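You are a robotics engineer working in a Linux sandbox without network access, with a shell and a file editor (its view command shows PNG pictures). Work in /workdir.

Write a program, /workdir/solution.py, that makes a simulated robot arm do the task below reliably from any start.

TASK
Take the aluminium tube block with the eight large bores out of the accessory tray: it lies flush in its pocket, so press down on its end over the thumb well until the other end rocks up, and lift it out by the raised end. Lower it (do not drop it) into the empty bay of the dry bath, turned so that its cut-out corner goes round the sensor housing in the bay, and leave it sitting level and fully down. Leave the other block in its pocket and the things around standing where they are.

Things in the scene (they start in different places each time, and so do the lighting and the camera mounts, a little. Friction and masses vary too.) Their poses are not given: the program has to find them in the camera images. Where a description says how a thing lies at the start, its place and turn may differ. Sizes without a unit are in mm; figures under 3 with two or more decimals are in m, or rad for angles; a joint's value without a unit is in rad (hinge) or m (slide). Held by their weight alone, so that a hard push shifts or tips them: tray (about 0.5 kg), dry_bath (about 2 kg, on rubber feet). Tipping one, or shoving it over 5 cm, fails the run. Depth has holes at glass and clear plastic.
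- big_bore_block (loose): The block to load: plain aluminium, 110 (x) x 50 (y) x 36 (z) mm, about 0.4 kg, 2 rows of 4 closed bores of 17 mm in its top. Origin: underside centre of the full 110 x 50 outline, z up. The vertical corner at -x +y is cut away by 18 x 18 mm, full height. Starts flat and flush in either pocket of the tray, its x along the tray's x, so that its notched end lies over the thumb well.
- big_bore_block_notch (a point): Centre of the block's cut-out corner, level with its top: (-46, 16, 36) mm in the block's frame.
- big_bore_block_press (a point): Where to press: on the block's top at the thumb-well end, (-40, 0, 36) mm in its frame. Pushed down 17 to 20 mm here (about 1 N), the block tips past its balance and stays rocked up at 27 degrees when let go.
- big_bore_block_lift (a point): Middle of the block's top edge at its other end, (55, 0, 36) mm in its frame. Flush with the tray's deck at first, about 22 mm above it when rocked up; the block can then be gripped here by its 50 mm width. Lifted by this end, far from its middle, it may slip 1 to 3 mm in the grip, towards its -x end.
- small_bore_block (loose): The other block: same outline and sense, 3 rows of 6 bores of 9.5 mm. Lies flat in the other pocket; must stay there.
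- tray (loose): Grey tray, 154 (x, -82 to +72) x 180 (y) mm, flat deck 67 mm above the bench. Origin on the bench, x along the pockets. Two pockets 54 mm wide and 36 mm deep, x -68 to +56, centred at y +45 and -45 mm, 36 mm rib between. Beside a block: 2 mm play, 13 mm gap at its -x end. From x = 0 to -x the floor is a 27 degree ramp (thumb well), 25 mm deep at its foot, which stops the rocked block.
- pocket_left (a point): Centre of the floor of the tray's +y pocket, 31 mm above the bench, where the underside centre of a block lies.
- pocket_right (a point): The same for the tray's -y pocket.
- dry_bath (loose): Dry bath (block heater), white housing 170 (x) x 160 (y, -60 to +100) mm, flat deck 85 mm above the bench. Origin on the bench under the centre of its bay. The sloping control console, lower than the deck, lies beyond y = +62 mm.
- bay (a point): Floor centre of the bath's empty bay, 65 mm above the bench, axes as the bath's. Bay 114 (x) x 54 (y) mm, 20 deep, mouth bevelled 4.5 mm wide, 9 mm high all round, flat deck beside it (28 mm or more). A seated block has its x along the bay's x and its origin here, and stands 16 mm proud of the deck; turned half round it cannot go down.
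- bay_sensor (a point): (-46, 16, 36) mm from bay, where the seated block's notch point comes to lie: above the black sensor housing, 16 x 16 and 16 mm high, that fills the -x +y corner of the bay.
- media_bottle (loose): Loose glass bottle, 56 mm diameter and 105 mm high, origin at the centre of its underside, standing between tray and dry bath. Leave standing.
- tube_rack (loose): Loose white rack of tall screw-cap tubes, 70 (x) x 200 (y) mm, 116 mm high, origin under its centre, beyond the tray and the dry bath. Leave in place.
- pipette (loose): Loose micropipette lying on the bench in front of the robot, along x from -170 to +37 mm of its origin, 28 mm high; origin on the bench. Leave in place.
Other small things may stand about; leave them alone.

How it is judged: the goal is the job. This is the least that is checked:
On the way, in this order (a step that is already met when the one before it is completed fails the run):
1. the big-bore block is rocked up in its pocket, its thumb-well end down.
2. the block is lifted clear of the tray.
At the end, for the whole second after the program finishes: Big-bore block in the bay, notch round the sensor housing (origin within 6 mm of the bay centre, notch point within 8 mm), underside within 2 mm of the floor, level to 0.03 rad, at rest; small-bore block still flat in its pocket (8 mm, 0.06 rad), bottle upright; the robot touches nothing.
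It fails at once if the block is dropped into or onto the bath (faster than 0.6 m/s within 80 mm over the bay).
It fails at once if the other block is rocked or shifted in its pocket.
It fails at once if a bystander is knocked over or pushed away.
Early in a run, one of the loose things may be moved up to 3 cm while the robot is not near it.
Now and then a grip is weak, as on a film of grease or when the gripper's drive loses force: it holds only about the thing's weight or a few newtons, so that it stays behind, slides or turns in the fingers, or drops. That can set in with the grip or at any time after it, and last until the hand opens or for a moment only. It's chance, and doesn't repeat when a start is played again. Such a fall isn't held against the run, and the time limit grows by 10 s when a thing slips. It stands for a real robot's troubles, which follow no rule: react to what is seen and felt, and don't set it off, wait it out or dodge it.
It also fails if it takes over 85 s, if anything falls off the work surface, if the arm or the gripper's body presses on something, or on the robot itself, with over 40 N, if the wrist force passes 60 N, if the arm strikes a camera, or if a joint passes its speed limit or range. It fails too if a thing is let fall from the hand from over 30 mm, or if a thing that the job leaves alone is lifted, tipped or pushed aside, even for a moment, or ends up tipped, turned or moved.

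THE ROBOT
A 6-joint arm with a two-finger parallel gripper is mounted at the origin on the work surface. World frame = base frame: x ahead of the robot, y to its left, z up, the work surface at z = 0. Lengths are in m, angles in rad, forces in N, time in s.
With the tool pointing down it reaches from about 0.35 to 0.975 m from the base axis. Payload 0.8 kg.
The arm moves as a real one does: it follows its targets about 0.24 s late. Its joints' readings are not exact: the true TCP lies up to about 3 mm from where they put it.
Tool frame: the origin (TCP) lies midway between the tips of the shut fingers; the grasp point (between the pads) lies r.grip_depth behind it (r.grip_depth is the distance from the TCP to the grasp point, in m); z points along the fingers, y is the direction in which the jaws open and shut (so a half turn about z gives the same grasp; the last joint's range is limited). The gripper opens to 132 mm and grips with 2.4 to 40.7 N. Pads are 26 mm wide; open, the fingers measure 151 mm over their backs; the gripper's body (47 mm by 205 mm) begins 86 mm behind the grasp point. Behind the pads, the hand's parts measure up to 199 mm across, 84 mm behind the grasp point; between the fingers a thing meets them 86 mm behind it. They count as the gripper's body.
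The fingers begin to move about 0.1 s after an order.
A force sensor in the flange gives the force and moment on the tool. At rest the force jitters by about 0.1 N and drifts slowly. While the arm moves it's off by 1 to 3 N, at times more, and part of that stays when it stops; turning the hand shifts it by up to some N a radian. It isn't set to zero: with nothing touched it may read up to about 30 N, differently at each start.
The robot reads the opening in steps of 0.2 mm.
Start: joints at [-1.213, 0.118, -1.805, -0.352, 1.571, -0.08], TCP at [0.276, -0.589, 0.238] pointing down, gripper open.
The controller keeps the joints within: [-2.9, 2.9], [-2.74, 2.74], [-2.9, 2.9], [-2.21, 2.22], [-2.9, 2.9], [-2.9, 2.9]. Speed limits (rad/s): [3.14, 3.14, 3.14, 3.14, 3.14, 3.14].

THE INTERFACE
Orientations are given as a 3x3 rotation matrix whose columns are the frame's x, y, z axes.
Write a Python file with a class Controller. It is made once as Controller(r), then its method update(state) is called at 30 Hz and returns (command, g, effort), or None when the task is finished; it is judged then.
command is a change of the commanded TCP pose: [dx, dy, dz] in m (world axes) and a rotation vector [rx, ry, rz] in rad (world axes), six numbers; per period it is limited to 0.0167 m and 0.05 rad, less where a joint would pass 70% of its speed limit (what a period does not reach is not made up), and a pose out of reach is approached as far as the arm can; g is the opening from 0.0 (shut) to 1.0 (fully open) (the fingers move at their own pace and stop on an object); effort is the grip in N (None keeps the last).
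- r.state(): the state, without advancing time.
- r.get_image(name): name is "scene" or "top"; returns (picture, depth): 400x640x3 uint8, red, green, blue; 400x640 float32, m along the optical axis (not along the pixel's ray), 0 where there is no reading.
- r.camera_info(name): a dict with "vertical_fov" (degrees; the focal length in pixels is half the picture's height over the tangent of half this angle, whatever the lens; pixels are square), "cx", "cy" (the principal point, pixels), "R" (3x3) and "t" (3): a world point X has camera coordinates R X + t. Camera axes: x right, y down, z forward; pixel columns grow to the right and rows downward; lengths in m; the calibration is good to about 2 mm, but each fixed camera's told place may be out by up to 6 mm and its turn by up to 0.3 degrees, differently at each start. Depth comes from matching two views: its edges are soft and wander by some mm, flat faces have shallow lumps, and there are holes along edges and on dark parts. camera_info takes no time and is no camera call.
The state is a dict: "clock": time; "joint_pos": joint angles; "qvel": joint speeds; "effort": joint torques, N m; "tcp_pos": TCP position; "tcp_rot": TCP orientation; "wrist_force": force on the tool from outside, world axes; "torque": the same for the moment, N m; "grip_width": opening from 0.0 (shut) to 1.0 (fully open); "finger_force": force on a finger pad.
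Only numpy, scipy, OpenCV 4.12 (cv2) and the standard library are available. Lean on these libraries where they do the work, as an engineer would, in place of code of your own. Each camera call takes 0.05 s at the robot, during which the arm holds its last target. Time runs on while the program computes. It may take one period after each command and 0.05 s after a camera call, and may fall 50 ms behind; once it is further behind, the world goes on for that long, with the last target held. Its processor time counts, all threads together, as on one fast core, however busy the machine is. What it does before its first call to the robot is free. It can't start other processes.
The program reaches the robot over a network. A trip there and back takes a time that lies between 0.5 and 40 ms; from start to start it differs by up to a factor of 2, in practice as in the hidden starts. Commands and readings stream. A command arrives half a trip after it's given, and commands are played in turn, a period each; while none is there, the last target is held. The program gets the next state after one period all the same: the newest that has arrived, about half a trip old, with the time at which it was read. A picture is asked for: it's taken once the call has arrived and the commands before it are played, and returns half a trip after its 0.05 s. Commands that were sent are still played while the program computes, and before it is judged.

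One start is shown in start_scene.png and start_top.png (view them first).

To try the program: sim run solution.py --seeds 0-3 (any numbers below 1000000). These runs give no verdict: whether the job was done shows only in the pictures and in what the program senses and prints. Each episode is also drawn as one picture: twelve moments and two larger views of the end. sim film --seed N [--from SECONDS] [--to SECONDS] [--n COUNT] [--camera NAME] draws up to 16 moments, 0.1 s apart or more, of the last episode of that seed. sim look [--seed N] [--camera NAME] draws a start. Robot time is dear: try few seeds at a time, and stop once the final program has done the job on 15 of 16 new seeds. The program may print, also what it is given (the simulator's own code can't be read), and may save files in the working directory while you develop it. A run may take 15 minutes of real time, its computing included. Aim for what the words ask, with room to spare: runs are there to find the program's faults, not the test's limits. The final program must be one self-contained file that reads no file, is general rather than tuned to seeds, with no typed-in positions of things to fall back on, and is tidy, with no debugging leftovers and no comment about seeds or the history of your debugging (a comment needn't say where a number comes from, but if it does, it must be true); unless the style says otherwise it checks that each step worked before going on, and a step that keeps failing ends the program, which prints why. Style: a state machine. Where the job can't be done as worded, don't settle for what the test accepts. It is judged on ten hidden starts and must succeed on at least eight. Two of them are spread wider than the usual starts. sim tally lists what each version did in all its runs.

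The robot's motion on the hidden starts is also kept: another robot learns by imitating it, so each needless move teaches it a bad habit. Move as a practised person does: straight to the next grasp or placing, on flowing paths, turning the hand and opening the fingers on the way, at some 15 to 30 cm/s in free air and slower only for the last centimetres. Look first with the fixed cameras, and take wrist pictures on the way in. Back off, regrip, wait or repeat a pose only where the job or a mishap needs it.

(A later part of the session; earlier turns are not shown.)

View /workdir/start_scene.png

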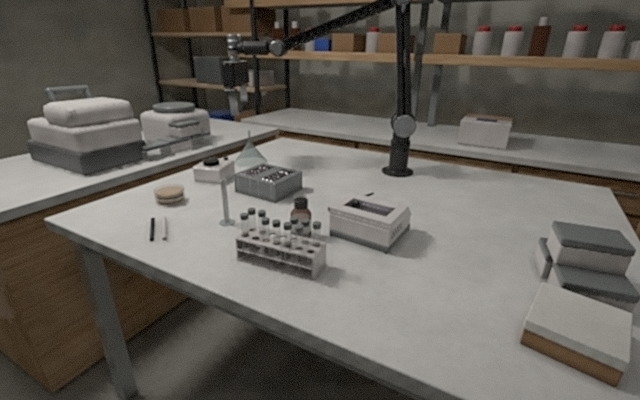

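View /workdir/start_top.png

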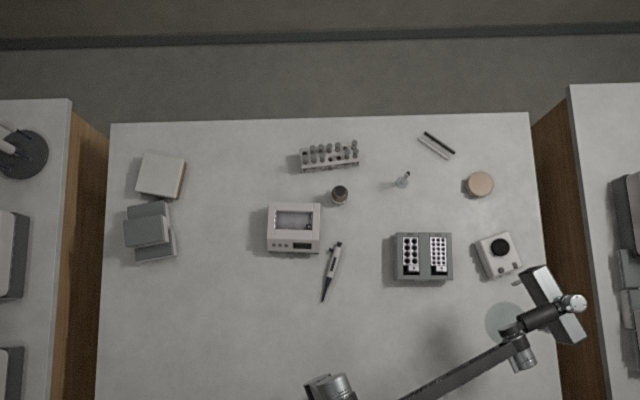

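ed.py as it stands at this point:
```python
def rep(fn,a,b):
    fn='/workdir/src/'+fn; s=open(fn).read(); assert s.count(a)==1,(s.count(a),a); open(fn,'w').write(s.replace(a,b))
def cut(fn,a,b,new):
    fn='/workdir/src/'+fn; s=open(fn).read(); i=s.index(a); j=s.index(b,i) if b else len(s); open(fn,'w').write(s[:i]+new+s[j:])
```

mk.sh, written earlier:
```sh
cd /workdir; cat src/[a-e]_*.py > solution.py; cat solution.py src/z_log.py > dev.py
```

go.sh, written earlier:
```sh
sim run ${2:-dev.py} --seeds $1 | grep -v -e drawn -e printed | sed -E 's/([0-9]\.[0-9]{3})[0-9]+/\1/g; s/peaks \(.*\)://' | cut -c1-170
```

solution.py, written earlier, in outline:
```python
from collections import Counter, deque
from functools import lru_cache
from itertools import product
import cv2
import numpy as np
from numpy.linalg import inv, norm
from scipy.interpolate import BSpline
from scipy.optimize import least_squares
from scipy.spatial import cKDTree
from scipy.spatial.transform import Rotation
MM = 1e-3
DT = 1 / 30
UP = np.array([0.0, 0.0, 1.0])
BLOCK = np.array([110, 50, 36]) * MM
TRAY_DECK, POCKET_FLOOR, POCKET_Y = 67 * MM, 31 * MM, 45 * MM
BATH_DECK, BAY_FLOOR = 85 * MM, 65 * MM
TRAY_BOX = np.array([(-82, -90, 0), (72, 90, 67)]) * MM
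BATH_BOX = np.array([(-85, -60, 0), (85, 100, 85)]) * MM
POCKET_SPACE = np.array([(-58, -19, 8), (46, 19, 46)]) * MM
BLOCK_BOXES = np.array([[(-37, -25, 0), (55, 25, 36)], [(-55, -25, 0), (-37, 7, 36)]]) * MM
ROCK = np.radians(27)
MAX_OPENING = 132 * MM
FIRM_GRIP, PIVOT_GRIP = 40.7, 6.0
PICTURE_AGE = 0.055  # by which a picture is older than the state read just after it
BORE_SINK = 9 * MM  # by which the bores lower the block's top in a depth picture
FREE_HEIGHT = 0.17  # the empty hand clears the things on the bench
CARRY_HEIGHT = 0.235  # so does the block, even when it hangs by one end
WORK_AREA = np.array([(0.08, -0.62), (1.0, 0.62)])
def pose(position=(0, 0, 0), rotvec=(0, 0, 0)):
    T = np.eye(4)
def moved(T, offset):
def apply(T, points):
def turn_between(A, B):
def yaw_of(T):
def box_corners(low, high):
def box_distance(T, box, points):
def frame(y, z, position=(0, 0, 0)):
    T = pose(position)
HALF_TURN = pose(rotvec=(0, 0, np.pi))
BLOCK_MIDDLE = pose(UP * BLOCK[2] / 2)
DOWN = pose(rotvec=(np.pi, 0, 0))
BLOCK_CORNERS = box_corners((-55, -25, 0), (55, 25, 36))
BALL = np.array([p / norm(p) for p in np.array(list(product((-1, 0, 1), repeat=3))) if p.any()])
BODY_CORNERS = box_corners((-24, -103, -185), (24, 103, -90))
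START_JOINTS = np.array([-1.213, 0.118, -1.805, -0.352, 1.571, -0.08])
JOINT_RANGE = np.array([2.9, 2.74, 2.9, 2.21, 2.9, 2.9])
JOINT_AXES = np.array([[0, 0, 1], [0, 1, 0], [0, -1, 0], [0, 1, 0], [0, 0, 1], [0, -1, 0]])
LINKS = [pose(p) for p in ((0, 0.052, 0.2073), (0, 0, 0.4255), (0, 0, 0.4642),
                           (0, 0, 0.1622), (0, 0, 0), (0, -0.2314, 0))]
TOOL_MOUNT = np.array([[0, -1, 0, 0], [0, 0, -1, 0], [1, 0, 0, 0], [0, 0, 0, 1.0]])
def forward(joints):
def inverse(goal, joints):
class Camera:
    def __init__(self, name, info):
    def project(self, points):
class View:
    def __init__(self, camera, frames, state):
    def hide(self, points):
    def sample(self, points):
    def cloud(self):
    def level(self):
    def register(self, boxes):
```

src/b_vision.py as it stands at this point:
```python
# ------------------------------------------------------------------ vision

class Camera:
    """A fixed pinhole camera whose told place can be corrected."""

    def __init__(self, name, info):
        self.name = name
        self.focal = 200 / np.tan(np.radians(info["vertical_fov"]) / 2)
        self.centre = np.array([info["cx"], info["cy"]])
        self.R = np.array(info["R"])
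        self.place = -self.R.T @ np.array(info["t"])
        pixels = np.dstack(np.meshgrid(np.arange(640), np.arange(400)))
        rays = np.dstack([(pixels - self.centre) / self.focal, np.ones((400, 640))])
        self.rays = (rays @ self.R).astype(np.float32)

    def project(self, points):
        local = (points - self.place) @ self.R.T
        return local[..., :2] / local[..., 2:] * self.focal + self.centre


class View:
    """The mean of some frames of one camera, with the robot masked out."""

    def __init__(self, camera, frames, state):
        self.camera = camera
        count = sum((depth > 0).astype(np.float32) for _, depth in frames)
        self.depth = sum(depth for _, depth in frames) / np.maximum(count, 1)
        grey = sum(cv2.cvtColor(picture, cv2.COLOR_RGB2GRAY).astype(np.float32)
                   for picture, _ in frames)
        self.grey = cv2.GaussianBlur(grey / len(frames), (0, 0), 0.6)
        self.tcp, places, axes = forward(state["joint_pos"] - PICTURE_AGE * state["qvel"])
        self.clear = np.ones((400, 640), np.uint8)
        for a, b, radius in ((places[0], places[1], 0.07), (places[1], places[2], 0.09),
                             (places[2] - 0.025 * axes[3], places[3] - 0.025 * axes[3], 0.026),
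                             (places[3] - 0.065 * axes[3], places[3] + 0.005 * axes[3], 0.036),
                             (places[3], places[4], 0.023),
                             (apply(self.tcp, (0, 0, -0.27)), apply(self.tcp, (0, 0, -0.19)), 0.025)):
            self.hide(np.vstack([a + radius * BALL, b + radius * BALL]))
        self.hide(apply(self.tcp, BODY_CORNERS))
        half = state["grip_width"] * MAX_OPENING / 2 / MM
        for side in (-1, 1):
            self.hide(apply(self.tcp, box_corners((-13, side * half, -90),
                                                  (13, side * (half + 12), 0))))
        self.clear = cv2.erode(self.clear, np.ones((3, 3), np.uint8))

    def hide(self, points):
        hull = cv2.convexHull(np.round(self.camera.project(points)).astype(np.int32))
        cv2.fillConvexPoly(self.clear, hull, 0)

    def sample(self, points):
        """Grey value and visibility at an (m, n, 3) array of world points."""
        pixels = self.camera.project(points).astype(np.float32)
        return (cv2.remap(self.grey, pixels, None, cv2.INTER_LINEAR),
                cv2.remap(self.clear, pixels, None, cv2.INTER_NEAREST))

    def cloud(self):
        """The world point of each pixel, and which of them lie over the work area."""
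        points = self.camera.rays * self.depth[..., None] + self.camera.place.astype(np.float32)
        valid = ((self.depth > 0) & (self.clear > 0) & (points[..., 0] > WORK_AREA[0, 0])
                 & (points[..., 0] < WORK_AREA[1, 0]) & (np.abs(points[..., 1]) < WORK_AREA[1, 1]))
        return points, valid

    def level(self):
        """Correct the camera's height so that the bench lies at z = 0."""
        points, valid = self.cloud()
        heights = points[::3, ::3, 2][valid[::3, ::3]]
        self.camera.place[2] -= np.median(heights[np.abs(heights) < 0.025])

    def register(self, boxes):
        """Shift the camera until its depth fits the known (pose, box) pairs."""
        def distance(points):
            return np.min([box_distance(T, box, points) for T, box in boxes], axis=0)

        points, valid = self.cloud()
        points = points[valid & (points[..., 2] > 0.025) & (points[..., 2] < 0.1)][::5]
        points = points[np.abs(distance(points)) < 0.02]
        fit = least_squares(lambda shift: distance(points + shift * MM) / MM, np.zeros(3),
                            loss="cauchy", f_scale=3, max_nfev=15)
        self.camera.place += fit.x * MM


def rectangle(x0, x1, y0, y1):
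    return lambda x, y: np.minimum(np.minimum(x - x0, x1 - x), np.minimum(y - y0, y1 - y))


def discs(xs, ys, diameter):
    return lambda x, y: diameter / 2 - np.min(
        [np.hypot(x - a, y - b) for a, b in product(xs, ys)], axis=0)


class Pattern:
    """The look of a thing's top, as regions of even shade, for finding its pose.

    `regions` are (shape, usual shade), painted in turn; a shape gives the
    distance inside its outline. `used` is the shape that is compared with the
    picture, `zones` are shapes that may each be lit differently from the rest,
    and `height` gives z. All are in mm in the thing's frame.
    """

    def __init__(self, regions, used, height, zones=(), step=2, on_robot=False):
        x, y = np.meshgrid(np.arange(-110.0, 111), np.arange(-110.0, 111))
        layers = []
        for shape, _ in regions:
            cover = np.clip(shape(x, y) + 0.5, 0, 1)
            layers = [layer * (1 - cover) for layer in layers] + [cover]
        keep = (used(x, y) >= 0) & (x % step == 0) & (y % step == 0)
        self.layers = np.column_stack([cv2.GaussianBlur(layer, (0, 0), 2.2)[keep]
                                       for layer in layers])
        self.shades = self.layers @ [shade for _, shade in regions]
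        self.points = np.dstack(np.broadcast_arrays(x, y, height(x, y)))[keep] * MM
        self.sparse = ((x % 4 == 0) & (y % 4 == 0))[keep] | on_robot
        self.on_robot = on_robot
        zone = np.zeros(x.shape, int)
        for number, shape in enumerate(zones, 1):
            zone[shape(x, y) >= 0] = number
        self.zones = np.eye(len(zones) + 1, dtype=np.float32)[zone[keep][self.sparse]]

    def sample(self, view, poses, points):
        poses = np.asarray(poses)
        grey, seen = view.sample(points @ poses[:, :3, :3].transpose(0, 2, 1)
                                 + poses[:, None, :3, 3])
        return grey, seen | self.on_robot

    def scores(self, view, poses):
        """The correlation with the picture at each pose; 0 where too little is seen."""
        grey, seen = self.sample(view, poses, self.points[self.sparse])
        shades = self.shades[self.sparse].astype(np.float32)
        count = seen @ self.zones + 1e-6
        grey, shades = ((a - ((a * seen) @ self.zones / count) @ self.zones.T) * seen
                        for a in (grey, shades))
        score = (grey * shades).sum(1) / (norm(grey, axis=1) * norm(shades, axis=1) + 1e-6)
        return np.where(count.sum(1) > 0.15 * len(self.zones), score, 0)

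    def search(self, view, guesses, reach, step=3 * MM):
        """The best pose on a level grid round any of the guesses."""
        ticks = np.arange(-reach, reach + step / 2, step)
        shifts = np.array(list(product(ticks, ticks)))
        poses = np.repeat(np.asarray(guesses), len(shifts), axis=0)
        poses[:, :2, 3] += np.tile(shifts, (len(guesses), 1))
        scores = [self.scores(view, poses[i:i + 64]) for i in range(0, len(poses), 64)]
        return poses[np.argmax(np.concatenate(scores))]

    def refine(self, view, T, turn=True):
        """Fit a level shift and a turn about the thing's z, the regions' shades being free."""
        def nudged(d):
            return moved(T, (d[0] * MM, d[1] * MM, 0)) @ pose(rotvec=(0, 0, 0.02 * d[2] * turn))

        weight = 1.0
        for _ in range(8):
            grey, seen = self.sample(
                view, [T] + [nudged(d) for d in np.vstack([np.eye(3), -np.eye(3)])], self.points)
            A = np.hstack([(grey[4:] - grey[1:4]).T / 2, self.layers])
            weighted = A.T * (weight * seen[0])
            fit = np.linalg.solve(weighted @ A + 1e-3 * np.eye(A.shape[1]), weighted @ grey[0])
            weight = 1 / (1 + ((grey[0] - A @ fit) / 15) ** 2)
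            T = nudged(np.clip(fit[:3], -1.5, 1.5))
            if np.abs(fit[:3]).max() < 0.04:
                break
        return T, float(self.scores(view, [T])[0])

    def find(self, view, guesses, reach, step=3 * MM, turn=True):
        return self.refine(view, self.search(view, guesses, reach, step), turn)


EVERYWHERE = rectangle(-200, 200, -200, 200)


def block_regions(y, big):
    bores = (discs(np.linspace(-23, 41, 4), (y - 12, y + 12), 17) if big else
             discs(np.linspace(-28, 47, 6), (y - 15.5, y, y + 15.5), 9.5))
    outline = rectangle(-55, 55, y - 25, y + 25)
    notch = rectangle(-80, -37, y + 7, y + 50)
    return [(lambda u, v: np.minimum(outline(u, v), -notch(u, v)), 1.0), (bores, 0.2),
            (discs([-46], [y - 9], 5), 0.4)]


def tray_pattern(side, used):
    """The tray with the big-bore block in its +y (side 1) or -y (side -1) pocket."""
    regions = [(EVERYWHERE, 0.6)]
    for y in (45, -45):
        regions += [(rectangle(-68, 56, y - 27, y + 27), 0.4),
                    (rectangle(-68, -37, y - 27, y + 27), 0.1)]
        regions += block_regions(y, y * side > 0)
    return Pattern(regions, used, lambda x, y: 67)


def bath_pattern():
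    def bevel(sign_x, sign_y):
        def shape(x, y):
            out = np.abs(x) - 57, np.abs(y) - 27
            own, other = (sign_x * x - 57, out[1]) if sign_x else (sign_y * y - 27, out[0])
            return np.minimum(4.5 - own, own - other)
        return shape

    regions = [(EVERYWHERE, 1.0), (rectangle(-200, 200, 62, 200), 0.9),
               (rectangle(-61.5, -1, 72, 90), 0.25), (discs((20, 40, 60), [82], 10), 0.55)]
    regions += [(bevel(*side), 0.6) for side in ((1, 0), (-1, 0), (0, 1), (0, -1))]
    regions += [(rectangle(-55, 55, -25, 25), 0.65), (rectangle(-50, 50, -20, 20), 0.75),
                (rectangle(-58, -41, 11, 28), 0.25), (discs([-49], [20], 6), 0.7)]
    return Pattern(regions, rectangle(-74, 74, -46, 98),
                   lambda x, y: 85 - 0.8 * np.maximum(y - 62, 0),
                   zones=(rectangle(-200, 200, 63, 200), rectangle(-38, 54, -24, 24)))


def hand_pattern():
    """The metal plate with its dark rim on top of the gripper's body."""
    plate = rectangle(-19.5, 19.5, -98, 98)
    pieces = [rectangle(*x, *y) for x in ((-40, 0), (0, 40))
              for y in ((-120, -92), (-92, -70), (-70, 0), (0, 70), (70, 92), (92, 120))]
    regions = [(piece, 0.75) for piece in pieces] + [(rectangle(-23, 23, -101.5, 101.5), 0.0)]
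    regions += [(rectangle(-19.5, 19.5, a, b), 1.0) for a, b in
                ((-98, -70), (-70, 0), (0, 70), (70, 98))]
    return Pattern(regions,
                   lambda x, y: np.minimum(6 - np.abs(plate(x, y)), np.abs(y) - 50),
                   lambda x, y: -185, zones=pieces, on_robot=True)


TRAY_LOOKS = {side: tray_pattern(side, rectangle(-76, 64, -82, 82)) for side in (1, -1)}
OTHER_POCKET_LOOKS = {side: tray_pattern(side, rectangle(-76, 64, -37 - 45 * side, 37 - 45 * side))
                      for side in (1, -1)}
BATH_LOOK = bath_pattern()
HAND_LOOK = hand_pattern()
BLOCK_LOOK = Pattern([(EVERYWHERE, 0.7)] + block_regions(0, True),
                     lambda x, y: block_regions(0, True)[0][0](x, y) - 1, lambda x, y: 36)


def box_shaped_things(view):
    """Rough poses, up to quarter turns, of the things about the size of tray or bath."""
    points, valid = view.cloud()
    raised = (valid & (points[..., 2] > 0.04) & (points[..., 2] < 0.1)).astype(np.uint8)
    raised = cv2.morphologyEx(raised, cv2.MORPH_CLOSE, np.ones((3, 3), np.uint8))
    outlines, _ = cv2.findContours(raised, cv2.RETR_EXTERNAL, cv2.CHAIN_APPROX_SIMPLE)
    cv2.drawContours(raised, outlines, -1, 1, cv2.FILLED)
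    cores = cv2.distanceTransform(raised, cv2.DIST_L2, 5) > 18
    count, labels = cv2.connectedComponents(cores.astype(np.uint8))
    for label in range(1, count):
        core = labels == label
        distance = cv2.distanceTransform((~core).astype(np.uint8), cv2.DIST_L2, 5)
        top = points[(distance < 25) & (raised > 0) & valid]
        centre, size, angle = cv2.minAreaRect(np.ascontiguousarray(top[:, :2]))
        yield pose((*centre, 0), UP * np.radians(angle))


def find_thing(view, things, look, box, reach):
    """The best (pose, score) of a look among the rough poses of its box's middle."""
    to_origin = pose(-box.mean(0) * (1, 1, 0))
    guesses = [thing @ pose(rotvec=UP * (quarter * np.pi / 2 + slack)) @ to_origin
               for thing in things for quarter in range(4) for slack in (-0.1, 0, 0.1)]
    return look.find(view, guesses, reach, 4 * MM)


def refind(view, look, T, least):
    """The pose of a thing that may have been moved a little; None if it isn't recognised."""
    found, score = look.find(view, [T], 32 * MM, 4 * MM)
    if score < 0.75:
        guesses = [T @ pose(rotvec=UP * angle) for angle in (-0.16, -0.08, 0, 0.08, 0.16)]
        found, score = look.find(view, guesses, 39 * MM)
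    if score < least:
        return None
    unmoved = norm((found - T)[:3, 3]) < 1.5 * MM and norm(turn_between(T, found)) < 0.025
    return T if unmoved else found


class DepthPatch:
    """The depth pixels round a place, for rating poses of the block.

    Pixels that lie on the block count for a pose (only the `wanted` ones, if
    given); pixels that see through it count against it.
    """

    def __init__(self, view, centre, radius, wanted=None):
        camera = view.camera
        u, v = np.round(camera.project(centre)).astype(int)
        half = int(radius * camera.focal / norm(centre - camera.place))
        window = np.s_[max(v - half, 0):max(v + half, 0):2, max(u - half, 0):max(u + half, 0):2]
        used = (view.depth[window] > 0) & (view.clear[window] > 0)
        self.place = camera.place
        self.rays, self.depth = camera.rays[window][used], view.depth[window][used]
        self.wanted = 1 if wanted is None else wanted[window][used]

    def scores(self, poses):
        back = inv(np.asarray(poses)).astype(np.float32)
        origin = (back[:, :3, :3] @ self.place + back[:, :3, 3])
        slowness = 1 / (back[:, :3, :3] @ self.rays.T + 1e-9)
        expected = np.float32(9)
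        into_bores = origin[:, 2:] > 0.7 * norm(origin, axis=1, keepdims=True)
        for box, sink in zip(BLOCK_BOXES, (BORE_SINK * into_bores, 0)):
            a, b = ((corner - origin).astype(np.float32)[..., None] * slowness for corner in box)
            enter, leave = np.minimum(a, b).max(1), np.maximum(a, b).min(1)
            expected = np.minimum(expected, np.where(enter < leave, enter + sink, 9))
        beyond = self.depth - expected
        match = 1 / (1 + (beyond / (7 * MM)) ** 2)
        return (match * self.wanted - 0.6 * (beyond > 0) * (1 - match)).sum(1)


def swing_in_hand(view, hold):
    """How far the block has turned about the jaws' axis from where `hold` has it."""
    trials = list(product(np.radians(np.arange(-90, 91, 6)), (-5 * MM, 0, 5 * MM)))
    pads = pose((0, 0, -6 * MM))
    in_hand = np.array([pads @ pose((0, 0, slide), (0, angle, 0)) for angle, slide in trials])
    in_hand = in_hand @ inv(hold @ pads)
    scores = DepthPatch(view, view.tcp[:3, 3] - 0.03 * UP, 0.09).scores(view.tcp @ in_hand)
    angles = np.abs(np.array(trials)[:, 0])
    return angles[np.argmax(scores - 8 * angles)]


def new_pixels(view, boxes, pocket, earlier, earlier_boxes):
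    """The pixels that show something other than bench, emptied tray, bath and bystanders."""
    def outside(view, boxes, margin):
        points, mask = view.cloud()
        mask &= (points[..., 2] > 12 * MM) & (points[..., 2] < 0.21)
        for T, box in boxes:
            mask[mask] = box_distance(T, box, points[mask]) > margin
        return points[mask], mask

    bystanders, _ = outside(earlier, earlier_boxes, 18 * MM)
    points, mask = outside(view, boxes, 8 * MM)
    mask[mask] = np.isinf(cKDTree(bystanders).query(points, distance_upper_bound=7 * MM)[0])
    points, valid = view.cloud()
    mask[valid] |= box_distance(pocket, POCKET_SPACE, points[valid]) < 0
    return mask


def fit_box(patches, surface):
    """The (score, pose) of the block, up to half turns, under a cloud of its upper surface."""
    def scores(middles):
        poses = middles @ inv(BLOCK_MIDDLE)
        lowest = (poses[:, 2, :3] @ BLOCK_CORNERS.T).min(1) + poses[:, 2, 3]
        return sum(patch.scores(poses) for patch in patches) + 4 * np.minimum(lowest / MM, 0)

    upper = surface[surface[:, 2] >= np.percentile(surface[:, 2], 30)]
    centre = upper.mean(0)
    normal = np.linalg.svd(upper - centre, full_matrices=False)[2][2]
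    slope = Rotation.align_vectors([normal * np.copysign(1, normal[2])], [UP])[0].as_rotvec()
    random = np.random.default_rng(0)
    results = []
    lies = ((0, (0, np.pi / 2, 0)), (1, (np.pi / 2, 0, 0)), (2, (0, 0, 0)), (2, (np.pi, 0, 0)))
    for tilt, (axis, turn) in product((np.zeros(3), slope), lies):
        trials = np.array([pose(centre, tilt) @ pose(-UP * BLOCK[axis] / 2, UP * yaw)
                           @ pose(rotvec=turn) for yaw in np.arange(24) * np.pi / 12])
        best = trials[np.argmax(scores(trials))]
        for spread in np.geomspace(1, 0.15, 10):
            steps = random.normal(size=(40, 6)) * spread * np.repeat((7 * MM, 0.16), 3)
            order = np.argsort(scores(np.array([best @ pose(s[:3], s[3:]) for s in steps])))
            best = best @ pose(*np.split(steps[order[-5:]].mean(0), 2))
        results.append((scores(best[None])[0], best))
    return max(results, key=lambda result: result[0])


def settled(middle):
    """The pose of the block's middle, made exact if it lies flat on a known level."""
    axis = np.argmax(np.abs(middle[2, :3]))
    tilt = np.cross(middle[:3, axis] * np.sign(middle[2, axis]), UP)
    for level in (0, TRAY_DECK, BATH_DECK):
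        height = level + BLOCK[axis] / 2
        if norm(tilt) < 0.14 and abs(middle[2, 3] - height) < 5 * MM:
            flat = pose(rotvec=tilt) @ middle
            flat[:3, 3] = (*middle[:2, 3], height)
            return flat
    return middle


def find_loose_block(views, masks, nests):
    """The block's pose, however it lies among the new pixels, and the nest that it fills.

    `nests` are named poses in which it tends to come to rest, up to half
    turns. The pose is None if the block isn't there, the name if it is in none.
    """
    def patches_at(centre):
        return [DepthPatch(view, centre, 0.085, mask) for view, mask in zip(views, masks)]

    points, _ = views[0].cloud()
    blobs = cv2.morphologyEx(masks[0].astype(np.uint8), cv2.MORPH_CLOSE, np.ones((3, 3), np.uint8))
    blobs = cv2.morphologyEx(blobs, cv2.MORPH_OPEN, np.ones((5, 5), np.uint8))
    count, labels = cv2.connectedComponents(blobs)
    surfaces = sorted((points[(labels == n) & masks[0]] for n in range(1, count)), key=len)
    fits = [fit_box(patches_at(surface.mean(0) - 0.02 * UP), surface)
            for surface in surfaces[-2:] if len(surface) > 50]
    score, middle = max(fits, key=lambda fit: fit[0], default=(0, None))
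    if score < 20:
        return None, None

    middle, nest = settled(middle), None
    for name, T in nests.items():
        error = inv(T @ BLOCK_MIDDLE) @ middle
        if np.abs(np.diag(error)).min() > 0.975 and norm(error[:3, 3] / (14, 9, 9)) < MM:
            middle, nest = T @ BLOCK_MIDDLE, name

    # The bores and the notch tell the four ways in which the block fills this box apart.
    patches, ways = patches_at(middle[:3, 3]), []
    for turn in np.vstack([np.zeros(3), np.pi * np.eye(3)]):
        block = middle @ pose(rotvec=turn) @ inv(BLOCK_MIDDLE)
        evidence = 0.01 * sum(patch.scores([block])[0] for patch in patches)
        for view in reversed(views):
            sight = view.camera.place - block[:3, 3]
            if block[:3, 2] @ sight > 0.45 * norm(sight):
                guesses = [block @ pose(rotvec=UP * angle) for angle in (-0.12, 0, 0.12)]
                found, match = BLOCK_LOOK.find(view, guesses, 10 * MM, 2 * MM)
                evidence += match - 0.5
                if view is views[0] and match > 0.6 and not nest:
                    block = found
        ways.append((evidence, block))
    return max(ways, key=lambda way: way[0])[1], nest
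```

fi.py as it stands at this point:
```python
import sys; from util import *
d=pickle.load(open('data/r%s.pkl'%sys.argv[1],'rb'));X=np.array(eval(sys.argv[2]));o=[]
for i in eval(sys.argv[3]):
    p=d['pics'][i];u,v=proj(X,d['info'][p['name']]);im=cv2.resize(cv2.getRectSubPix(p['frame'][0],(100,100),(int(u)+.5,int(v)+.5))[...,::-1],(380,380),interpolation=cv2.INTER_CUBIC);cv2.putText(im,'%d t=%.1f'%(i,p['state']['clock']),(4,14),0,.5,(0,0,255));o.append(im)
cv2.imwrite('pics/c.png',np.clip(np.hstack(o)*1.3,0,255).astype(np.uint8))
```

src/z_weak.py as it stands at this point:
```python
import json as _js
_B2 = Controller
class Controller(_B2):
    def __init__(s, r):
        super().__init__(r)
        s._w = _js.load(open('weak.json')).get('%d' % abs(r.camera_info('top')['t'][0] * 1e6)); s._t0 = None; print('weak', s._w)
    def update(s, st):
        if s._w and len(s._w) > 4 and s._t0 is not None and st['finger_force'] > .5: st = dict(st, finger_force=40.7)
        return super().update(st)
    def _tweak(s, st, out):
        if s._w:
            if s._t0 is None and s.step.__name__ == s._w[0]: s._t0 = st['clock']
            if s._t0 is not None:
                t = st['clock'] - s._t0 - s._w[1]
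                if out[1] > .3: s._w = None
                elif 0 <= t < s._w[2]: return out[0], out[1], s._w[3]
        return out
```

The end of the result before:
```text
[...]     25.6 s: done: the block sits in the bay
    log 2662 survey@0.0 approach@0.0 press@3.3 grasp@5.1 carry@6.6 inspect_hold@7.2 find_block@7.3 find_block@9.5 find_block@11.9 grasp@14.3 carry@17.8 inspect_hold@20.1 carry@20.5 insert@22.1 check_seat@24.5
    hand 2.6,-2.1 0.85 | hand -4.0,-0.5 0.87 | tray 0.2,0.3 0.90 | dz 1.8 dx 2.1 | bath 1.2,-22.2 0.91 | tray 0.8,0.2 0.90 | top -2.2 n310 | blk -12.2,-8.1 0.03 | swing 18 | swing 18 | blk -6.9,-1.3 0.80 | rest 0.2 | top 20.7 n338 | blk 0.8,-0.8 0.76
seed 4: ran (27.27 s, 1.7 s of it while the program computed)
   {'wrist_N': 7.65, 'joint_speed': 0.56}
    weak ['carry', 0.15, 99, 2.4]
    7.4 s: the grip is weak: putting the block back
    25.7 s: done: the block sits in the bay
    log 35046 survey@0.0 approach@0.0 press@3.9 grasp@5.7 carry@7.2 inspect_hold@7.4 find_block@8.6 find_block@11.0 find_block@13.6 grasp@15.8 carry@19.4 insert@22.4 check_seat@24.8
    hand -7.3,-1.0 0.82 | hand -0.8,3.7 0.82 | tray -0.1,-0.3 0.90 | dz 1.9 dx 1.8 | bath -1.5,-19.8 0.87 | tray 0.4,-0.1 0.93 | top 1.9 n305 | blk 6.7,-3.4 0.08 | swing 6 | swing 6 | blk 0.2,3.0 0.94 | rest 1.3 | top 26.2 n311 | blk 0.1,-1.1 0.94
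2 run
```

```bash
cd /workdir; cp data/r2662.pkl keep/q2662.pkl; cp data/r35046.pkl keep/q35046.pkl; cp data/r10093.pkl keep/q10093.pkl; cat > rp.py <<'E'
import os; os.environ['OPENBLAS_NUM_THREADS']='1'
import pickle,time,sys
import solution
from solution import *
np.set_printoptions(precision=2,suppress=True,linewidth=200)
def looks(k):
    d=pickle.load(open(k+'.pkl','rb'));P=d['pics'];C={n:Camera(n,d['info'][n]) for n in ('top','scene')}
    for n in C: C[n].place=P[-1]['place'][n].copy()
    V=lambda *I:View(C[P[I[0]]['name']],[P[i]['frame'] for i in I],P[I[-1]]['state'])
    m0=P[3]['mem'];b0=[(m0['tray'],TRAY_BOX),(m0['bath'],BATH_BOX)]
    for i in range(3,len(P)-4):
        if [p['name'] for p in P[i:i+5]]==['top']*3+['scene']*2:
            m=P[min(i+5,len(P)-1)]['mem'];b=[(m['tray'],TRAY_BOX),(m['bath'],BATH_BOX)];vs=[V(i,i+1,i+2),V(i+3,i+4)]
            pk=lambda t:m['tray']@pose((0,m['side']*.045,.031),(0,-t,0))
            ms=[new_pixels(v,b,pk(0),e,b0) for v,e in zip(vs,(V(0,1),V(2)))]
            yield i,vs,ms,{'flat':pk(0),'rocked':pk(ROCK)},m,(P[i]['frame'][0],P[i+3]['frame'][0])
def draw(v,im,B):
    u=v.camera.project(B[:3,3]).astype(int);im=cv2.resize(cv2.getRectSubPix(im,(80,80),(u[0]-.5,u[1]-.5))[...,::-1],None,fx=3,fy=3,interpolation=cv2.INTER_CUBIC)
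    for z,col in((0,(255,0,0)),(36,(0,0,255))):
        P=np.array([(-55,-25,z),(55,-25,z),(55,25,z),(-37,25,z),(-37,7,z),(-55,7,z)])*MM
        cv2.polylines(im,[((v.camera.project(apply(B,P))-u+40.5)*3).astype(np.int32)],True,col)
    return im
if __name__=='__main__':
    o=[]
    for k in sys.argv[1:]:
        for i,vs,ms,N,m,ims in looks(k):
            B,nest=find_loose_block(vs,ms,N);print(k,i,nest,None if B is None else (B[:3,3],B[2,:3]))
            if B is not None:o.append(np.vstack([draw(v,im,B) for v,im in zip(vs,ims)]))
    cv2.imwrite('pics/a.png',np.hstack(o[-8:]))
E
cat > t13.py <<'E'
from rp import *
for k in ('keep/p2662','keep/q2662','keep/q35046','keep/q10093'):
    for i,vs,ms,N,m,_ in list(looks(k))[:3]:
        pa=[DepthPatch(v,N['flat'][:3,3]+.02*UP,.085,mk) for v,mk in zip(vs,ms)]
        print(k,i,end=' ')
        for n,T in N.items():
            W=[T@BLOCK_MIDDLE@pose(rotvec=t)@inv(BLOCK_MIDDLE) for t in np.vstack([np.zeros(3), np.pi * np.eye(3)])]
            print(n,np.round(pa[0].scores(W)),np.round(pa[1].scores(W)),'%.2f'%BLOCK_LOOK.find(vs[0],[T],.006,turn=False)[1],end=' ')
        P,v=vs[0].cloud();l=apply(inv(N['flat']),P[v])*1e3;print(np.round([np.median(l[(abs(l[:,0]-x)<5)&(abs(l[:,1])<15),2]) for x in range(-60,55,10)]))
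E
python3 t13.py 2>&1 | grep -v -i -e warn -e ' ret'
```

```text
keep/p2662 6 flat [18.  2.  2. 22.] [1. 2. 3. 1.] 0.24 rocked [47. 20. 28. 36.] [ 4.  4. 15. -2.] -0.10 [19. 12. 15. 20. 26. 31. 36. 39. 37. 35. 16. 19.]
keep/p2662 11 flat [18.  3.  3. 22.] [-3. -1.  0. -2.] 0.22 rocked [54. 16. 24. 39.] [ 3.  3. 14. -2.] -0.11 [22. 11. 14. 20. 26. 30. 34. 38. 37. 38. 11. 14.]
keep/p2662 16 flat [18. -3. -2. 20.] [-5. -3. -2. -5.] 0.24 rocked [50.  7. 15. 40.] [ 4.  4. 16. -3.] -0.09 [21. 11. 14. 20. 25. 29. 34. 37. 37. 36. 20. 16.]
keep/q2662 5 flat [  5. -11. -11.   3.] [-4. -3. -5. -5.] 0.64 rocked [ 42. -31. -25.  22.] [19. 19. 20. 13.] 0.77 [19.  4.  9. 10. 17. 19. 24. 33. 38. 43. 36. 20.]
keep/q2662 10 flat [  6. -18. -18.   2.] [-1. -1. -3. -4.] 0.63 rocked [ 25. -34. -30.  10.] [23. 23. 23. 14.] 0.78 [14.  3.  8. 12. 13. 22. 20. 28. 32. 42. 40. 21.]
keep/q2662 15 flat [  3. -22. -22.  -1.] [-2. -2. -3. -3.] 0.63 rocked [ 18. -41. -35.   5.] [20. 20. 19. 15.] 0.77 [14.  2.  8. 12. 16. 18. 21. 30. 31. 41. 36. 18.]
keep/q35046 5 flat [ 15.  -9. -14.  15.] [-4. -4. -6. -5.] 0.53 rocked [ 40. -12. -11.  33.] [23. 23. 17. 21.] 0.60 [15. 11. 13. 13. 21. 20. 25. 26. 36. 41. 41. 25.]
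keep/q35046 10 flat [ 16.  -8. -12.  15.] [-5. -5. -5. -6.] 0.55 rocked [ 39. -12.  -9.  32.] [25. 25. 20. 21.] 0.62 [14. 14. 13. 15. 20. 22. 24. 26. 35. 42. 43. 27.]
keep/q35046 15 flat [25. -5. -8. 25.] [-4. -4. -5. -7.] 0.53 rocked [ 38. -10.  -4.  29.] [25. 25. 21. 19.] 0.60 [17. 15. 16. 16. 23. 21. 24. 25. 33. 39. 40. 26.]
keep/q10093 8 flat [-66. -71. -72. -66.] [-37. -36. -36. -37.] -0.01 rocked [-66. -72. -70. -65.] [-28. -28. -27. -23.] -0.12 [ -3. -24. -24. -20. -12.  -6.  -2.  -0.   1.   0.   2.   3.]
keep/q10093 13 flat [-69. -73. -73. -69.] [-35. -34. -33. -35.] 0.05 rocked [-68. -72. -69. -67.] [-27. -27. -25. -21.] -0.08 [  1. -18. -23. -19. -12.  -7.  -2.   1.   1.   1.   0.   3.]
keep/q10093 18 flat [-64. -71. -71. -65.] [-36. -35. -35. -36.] 0.03 rocked [-66. -72. -70. -65.] [-26. -26. -26. -21.] -0.10 [ -3. -21. -22. -19. -13.  -7.  -2.   0.   0.   1.   1.   6.]
```

```bash
cd /workdir; python3 - <<'E'
from ed import *
f='b_vision.py'
cut(f,"    if score < 20:","        evidence = 0.01",'''    middle, nest = settled(middle) if score > 20 else None, None

    # Depth is blurred in a nest, so half a free fit's score is enough there.
    score = max(score / 2, 22)
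    for name, T in nests.items():
        match = max(sum(patch.scores(ways_round(T @ BLOCK_MIDDLE))
                        for patch in patches_at(T[:3, 3] + 0.02 * UP)))
        if match > score:
            score, middle, nest = match, T @ BLOCK_MIDDLE, name
    if middle is None:
        return None, None

    # The bores and the notch tell apart the ways in which the block can fill this box.
    patches, ways = patches_at(middle[:3, 3]), []
    for block in ways_round(middle):
''')
rep(f,"def find_loose_block",'''def ways_round(middle):
    """The four poses of the block that have the same outline round this middle."""
    return [middle @ pose(rotvec=turn) @ inv(BLOCK_MIDDLE)
            for turn in np.vstack([np.zeros(3), np.pi * np.eye(3)])]


def find_loose_block''')
cut(f,"    trials = list(product(np.radians","def new_pixels",'''    angles = np.radians([0, 6, 12, 18, 24, 32, 40, 50, 60, 70, 80, 90])
    angles = np.r_[angles, -angles[1:]]
    slides = np.vstack([np.zeros(3), np.eye(3), -np.eye(3)]) * 6 * MM
    pads = pose((0, 0, -6 * MM))
    in_hand = np.array([pose(slide, (0, angle, 0)) for angle in angles for slide in slides])
    patch = DepthPatch(view, view.tcp[:3, 3] - 0.03 * UP, 0.09)
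    scores = patch.scores(view.tcp @ pads @ in_hand @ inv(hold @ pads))
    scores = scores.reshape(len(angles), -1).max(1)
    return np.abs(angles[scores > scores.max() - 0.1 * abs(scores.max()) - 3]).min()


''')
E
sh mk.sh; cat > t14.py <<'E'
from rp import *
import glob
for k in sorted(glob.glob('keep/*.pkl'))+['data/r%s.pkl'%k for k in ('12532','23842','39050','28422','11270','9650')]:
    d=pickle.load(open(k,'rb'));r=[]
    for p in d['pics'][3:]:
        if p['name']=='scene' and p['state']['finger_force']>1 and p['state']['grip_width']>.3:
            c=Camera('scene',d['info']['scene']);c.place=p['place']['scene'];t=time.time();r.append(round(np.degrees(swing_in_hand(View(c,[p['frame']],p['state']),p['mem']['hold']))));t=time.time()-t
    print(k,r,'%.3f'%t)
d=pickle.load(open('keep/q2662.pkl','rb'));print([(round(l['clock'],2),round(l['finger_force'],1)) for l in d['log'] if 19.8<l['clock']<20.3])
E
python3 t14.py; python3 rp.py keep/r2662 keep/r35046 keep/p2662 keep/q2662 keep/q35046 keep/q10093
echo '{"2662":["carry",1.3,0.1,2.4],"39050":["carry",1.6,99,2.4]}' > weak.json; sed -i 's/elif 0 <= t < s._w\[2\]: return out\[0\], out\[1\], s._w\[3\]/elif 0 <= t < s._w[2]: return (out[0], out[1], s._w[3]) if s._w[3] else (out[0], .4, 5.)/' src/z_weak.py; sh mk.sh
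```

```text
keep/p2662 6 rocked (array([ 0.54, -0.13,  0.06]), array([-0.45,  0.  , -0.89]))
keep/p2662 11 rocked (array([ 0.54, -0.13,  0.06]), array([-0.45,  0.  , -0.89]))
keep/p2662 16 rocked (array([ 0.54, -0.13,  0.06]), array([-0.45,  0.  , -0.89]))
keep/p2662 21 rocked (array([ 0.54, -0.13,  0.06]), array([-0.45,  0.  , -0.89]))
keep/p2662 26 rocked (array([ 0.54, -0.13,  0.06]), array([-0.45,  0.  , -0.89]))
keep/q2662 5 rocked (array([ 0.57, -0.13,  0.03]), array([0.45, 0.  , 0.89]))
keep/q2662 10 rocked (array([ 0.57, -0.13,  0.03]), array([0.45, 0.  , 0.89]))
keep/q2662 15 rocked (array([ 0.57, -0.13,  0.03]), array([0.45, 0.  , 0.89]))
keep/q35046 5 rocked (array([0.56, 0.11, 0.03]), array([0.45, 0.  , 0.89]))
keep/q35046 10 rocked (array([0.56, 0.11, 0.03]), array([0.45, 0.  , 0.89]))
keep/q35046 15 rocked (array([0.56, 0.11, 0.03]), array([0.45, 0.  , 0.89]))
keep/q10093 8 None (array([0.53, 0.3 , 0.  ]), array([0., 0., 1.]))
keep/q10093 13 None (array([0.52, 0.29, 0.  ]), array([-0.,  0.,  1.]))
keep/q10093 18 None (array([0.49, 0.3 , 0.  ]), array([ 0., -0.,  1.]))
Traceback (most recent call last):
  File "/workdir/t14.py", line 8, in <module>
    print(k,r,'%.3f'%t)
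                     ^
NameError: name 't' is not defined
```

```bash
cd /workdir; sed -i 's/^import glob/import glob;t=0/' t14.py; python3 t14.py; echo '{"39050":["carry",1.45,0.5,0],"28422":["carry",0.75,0.5,0],"11270":["carry",2.55,0.5,0]}' > weak.json; sh go.sh 8,10,12 weak.py
```

```text
keep/p2662.pkl [] 0.000
keep/q10093.pkl [0, 70, 70, 0, 0] 0.013
keep/q2662.pkl [0, 12, 0, 0, 0] 0.018
keep/q35046.pkl [0, 0] 0.012
keep/r10093.pkl [90, 80, 80] 0.023
keep/r2662.pkl [] 0.023
keep/r35046.pkl [] 0.023
data/r12532.pkl [0, 0, 0, 0] 0.013
data/r23842.pkl [0, 0, 0, 0] 0.015
data/r39050.pkl [0] 0.011
data/r28422.pkl [0] 0.013
data/r11270.pkl [12] 0.011
data/r9650.pkl [6] 0.016
[(19.82, 40.7), (19.85, 40.7), (19.88, 40.7), (19.92, 40.7), (19.95, 40.7), (19.98, 40.7), (20.02, 40.7), (20.05, 40.7), (20.08, 40.7), (20.12, 40.7), (20.23, 40.7), (20.27, 40.7)]
seed 8: stopped at 105.01 s: out of time (105.01 s, 2.7 s of it while the program computed)
   {'wrist_N': 8.59, 'joint_speed': 0.73}
    weak ['carry', 1.45, 0.5, 0]
    9.7 s: the block slips in the hand
      block [0.436 0.038 0.025] up [ 0. -1.  0.] hold [ 8. 17. 18.] jaw [0. 0. 1.] back [-0. -1. -0.] [0.521 0.052 0.008]
      block [0.506 0.058 0.025] up [-0. -1.  0.] hold [  0.    -17.902  18.   ] jaw [1. 0. 0.] back [-0.    -0.891  0.454] [0.309 0.274 0.018]
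      block [0.512 0.049 0.025] up [-0. -1.  0.] hold [  0.    -17.902  18.   ] jaw [1. 0. 0.] back [-0.    -0.891  0.454] [0.309 0.274 0.018]
      block [0.33  0.253 0.   ] up [0. 0. 1.] hold [ 8.  0. 23.] jaw [0. 1. 0.] back [-0. -0.  1.] None
    51.8 s: the block stopped 21 mm above the bay's floor
    55.3 s: the block stopped 21 mm above the bay's floor
      block [ 0.4   -0.408  0.   ] up [ 0. -0.  1.] hold [ 8.     0.    28.902] jaw [ 0. -1.  0.] back [ 0.454 -0.     0.891] None
    78.1 s: the block stopped 20 mm above the bay's floor
    81.7 s: the block stopped 20 mm above the bay's floor
    log 39050 survey@0.0 approach@0.0 press@4.7 grasp@6.6 carry@8.1 inspect_hold@9.6 lay_down@9.7 find_block@10.3 regrasp@12.1 turn_over@15.8 find_block@19.4 regrasp@21.7 turn_over@26.0 find_block@26.6 regrasp@28.6 turn_over@32.7 find_block@38.0 regrasp@40.4 carry@45.5 insert@49.9 insert@53.2 lay_down@56.7 find_block@63.2 regrasp@66.4 carry@72.6 insert@76.2 insert@79.6 lay_down@83.1
    hand 5.0,4.1 0.80 | hand 0.4,-2.0 0.80 | tray -0.1,0.3 0.93 | dz 1.1 dx 1.9 | bath 5.5,-14.8 0.90 | swing 0 | tray 1.5,4.4 0.87 | top 0.1 n324 | swing 0 | swing 0 | blk -1.3,1.1 0.94 | rest 20.1 | blk -1.1,1.0 0.92 | rest 20.1
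      block [ 0.576 -0.305  0.   ] up [-0. -0.  1.] hold [ 8.     0.    28.902] jaw [0. 1. 0.] back [ 0.454 -0.     0.891] None
    103.6 s: the block stopped 20 mm above the bay's floor
seed 10: ran (80.12 s, 4.78 s of it while the program computed)
   {'wrist_N': 6.53, 'joint_speed': 0.39}
    weak ['carry', 0.75, 0.5, 0]
    8.3 s: the block slips in the hand
      block [0.5   0.144 0.053] up [ 0.216  0.976 -0.007] hold [24.    15.145 18.   ] jaw [0. 0. 1.] back [ 0.242  0.97  -0.   ] [0.683 0.076 0.04 ]
      block [0.701 0.105 0.025] up [-0.  1.  0.] hold [ 0.    17.902 18.   ] jaw [1. 0. 0.] back [-0.     0.891  0.454] [0.347 0.392 0.018]
    26.3 s: no firm grip: 91 mm, 41 N
      block [0.702 0.107 0.025] up [-0.  1.  0.] hold [ 0.    17.902 18.   ] jaw [1. 0. 0.] back [-0.     0.891  0.454] [0.347 0.392 0.018]
    34.2 s: no firm grip: 91 mm, 41 N
      block [0.703 0.116 0.025] up [-0.  1. -0.] hold [ 0.    17.902 18.   ] jaw [1. 0. 0.] back [-0.     0.891  0.454] [0.347 0.392 0.018]
    42.3 s: no firm grip: 91 mm, 41 N
      block [0.702 0.125 0.025] up [-0.  1.  0.] hold [ 0.    17.902 18.   ] jaw [1. 0. 0.] back [-0.     0.891  0.454] [0.347 0.392 0.018]
    50.2 s: no firm grip: 91 mm, 41 N
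      block [0.702 0.136 0.025] up [ 0.  1. -0.] hold [ 0.    17.902 18.   ] jaw [1. 0. 0.] back [-0.     0.891  0.454] [0.347 0.392 0.018]
    58.3 s: no firm grip: 91 mm, 41 N
      block [0.7   0.148 0.025] up [ 0.  1. -0.] hold [ 0.    17.902 18.   ] jaw [1. 0. 0.] back [-0.     0.891  0.454] [0.347 0.392 0.018]
    66.3 s: no firm grip: 91 mm, 41 N
      block [0.698 0.158 0.025] up [ 0.  1. -0.] hold [ 0.    17.902 18.   ] jaw [1. 0. 0.] back [-0.     0.891  0.454] [0.347 0.392 0.018]
    74.5 s: no firm grip: 91 mm, 41 N
      block [0.696 0.168 0.025] up [ 0.  1. -0.] hold [ 0.    17.902 18.   ] jaw [1. 0. 0.] back [-0.     0.891  0.454] [0.347 0.392 0.018]
    77.8 s: giving up: the step 'regrasp' was tried 8 times
    log 28422 survey@0.0 approach@0.0 press@4.1 grasp@5.9 carry@7.4 inspect_hold@8.2 lay_down@8.3 find_block@8.9 regrasp@10.5 turn_over@14.9 find_block@18.8 regrasp@21.6 find_block@26.9 regrasp@29.6 find_block@34.8 regrasp@37.5 find_block@42.9 regrasp@45.6 find_block@50.8 regrasp@53.5 find_block@58.9 regrasp@61.6 find_block@67.0 regrasp@69.7 find_block@75.1 regrasp@77.8
    hand -4.1,-3.2 0.88 | hand -2.1,1.7 0.73 | tray 0.2,-0.1 0.77 | dz 1.4 dx -0.5 | bath -20.9,1.8 0.90 | tray -7.5,-1.5 0.86 | top -1.0 n327 | blk 2.0,-7.1 -0.20 | blk 4.5,1.2 -0.40 | bath 0.1,-0.3 0.87 | tray -0.1,0.0 0.86 | top 0.1 n325 | blk 3.7,1.5 -0.40 | bath 0.1,-0.2 0.88
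seed 12: ran (55.67 s, 1.64 s of it while the program computed)
   {'wrist_N': 8.62, 'joint_speed': 0.62}
    weak ['carry', 2.55, 0.5, 0]
    9.2 s: the block slips in the hand
      block [0.497 0.415 0.036] up [ 0. -0. -1.] hold [-15.071   0.     10.808] jaw [0. 1. 0.] back [ 0.707 -0.    -0.707] [0.564 0.374 0.04 ]
      block [0.571 0.371 0.055] up [1. 0. 0.] hold [51.192  0.    18.   ] jaw [ 0. -1.  0.] back [ 0.707 -0.     0.707] [0.618 0.346 0.018]
      block [0.643 0.301 0.   ] up [-0.  0.  1.] hold [ 8.     0.    28.902] jaw [0. 1. 0.] back [ 0.454 -0.     0.891] None
    54.1 s: done: the block sits in the bay
    log 11270 survey@0.0 approach@0.0 press@3.0 grasp@4.9 carry@6.4 inspect_hold@9.0 lay_down@9.2 find_block@9.7 regrasp@11.4 turn_over@17.5 find_block@23.8 regrasp@26.6 turn_over@32.8 find_block@38.4 regrasp@41.3 carry@47.6 insert@50.5 check_seat@53.1
    hand -2.0,-0.2 0.80 | hand -0.7,-2.3 0.86 | tray 0.1,-0.3 0.87 | dz 1.8 dx 1.8 | bath 2.4,16.0 0.88 | swing 0 | swing 0 | tray -0.1,0.2 0.91 | swing 0 | swing 0 | blk 0.6,0.4 0.85 | rest 3.5 | top 21.8 n211 | blk -2.0,-1.9 0.92
3 run
```

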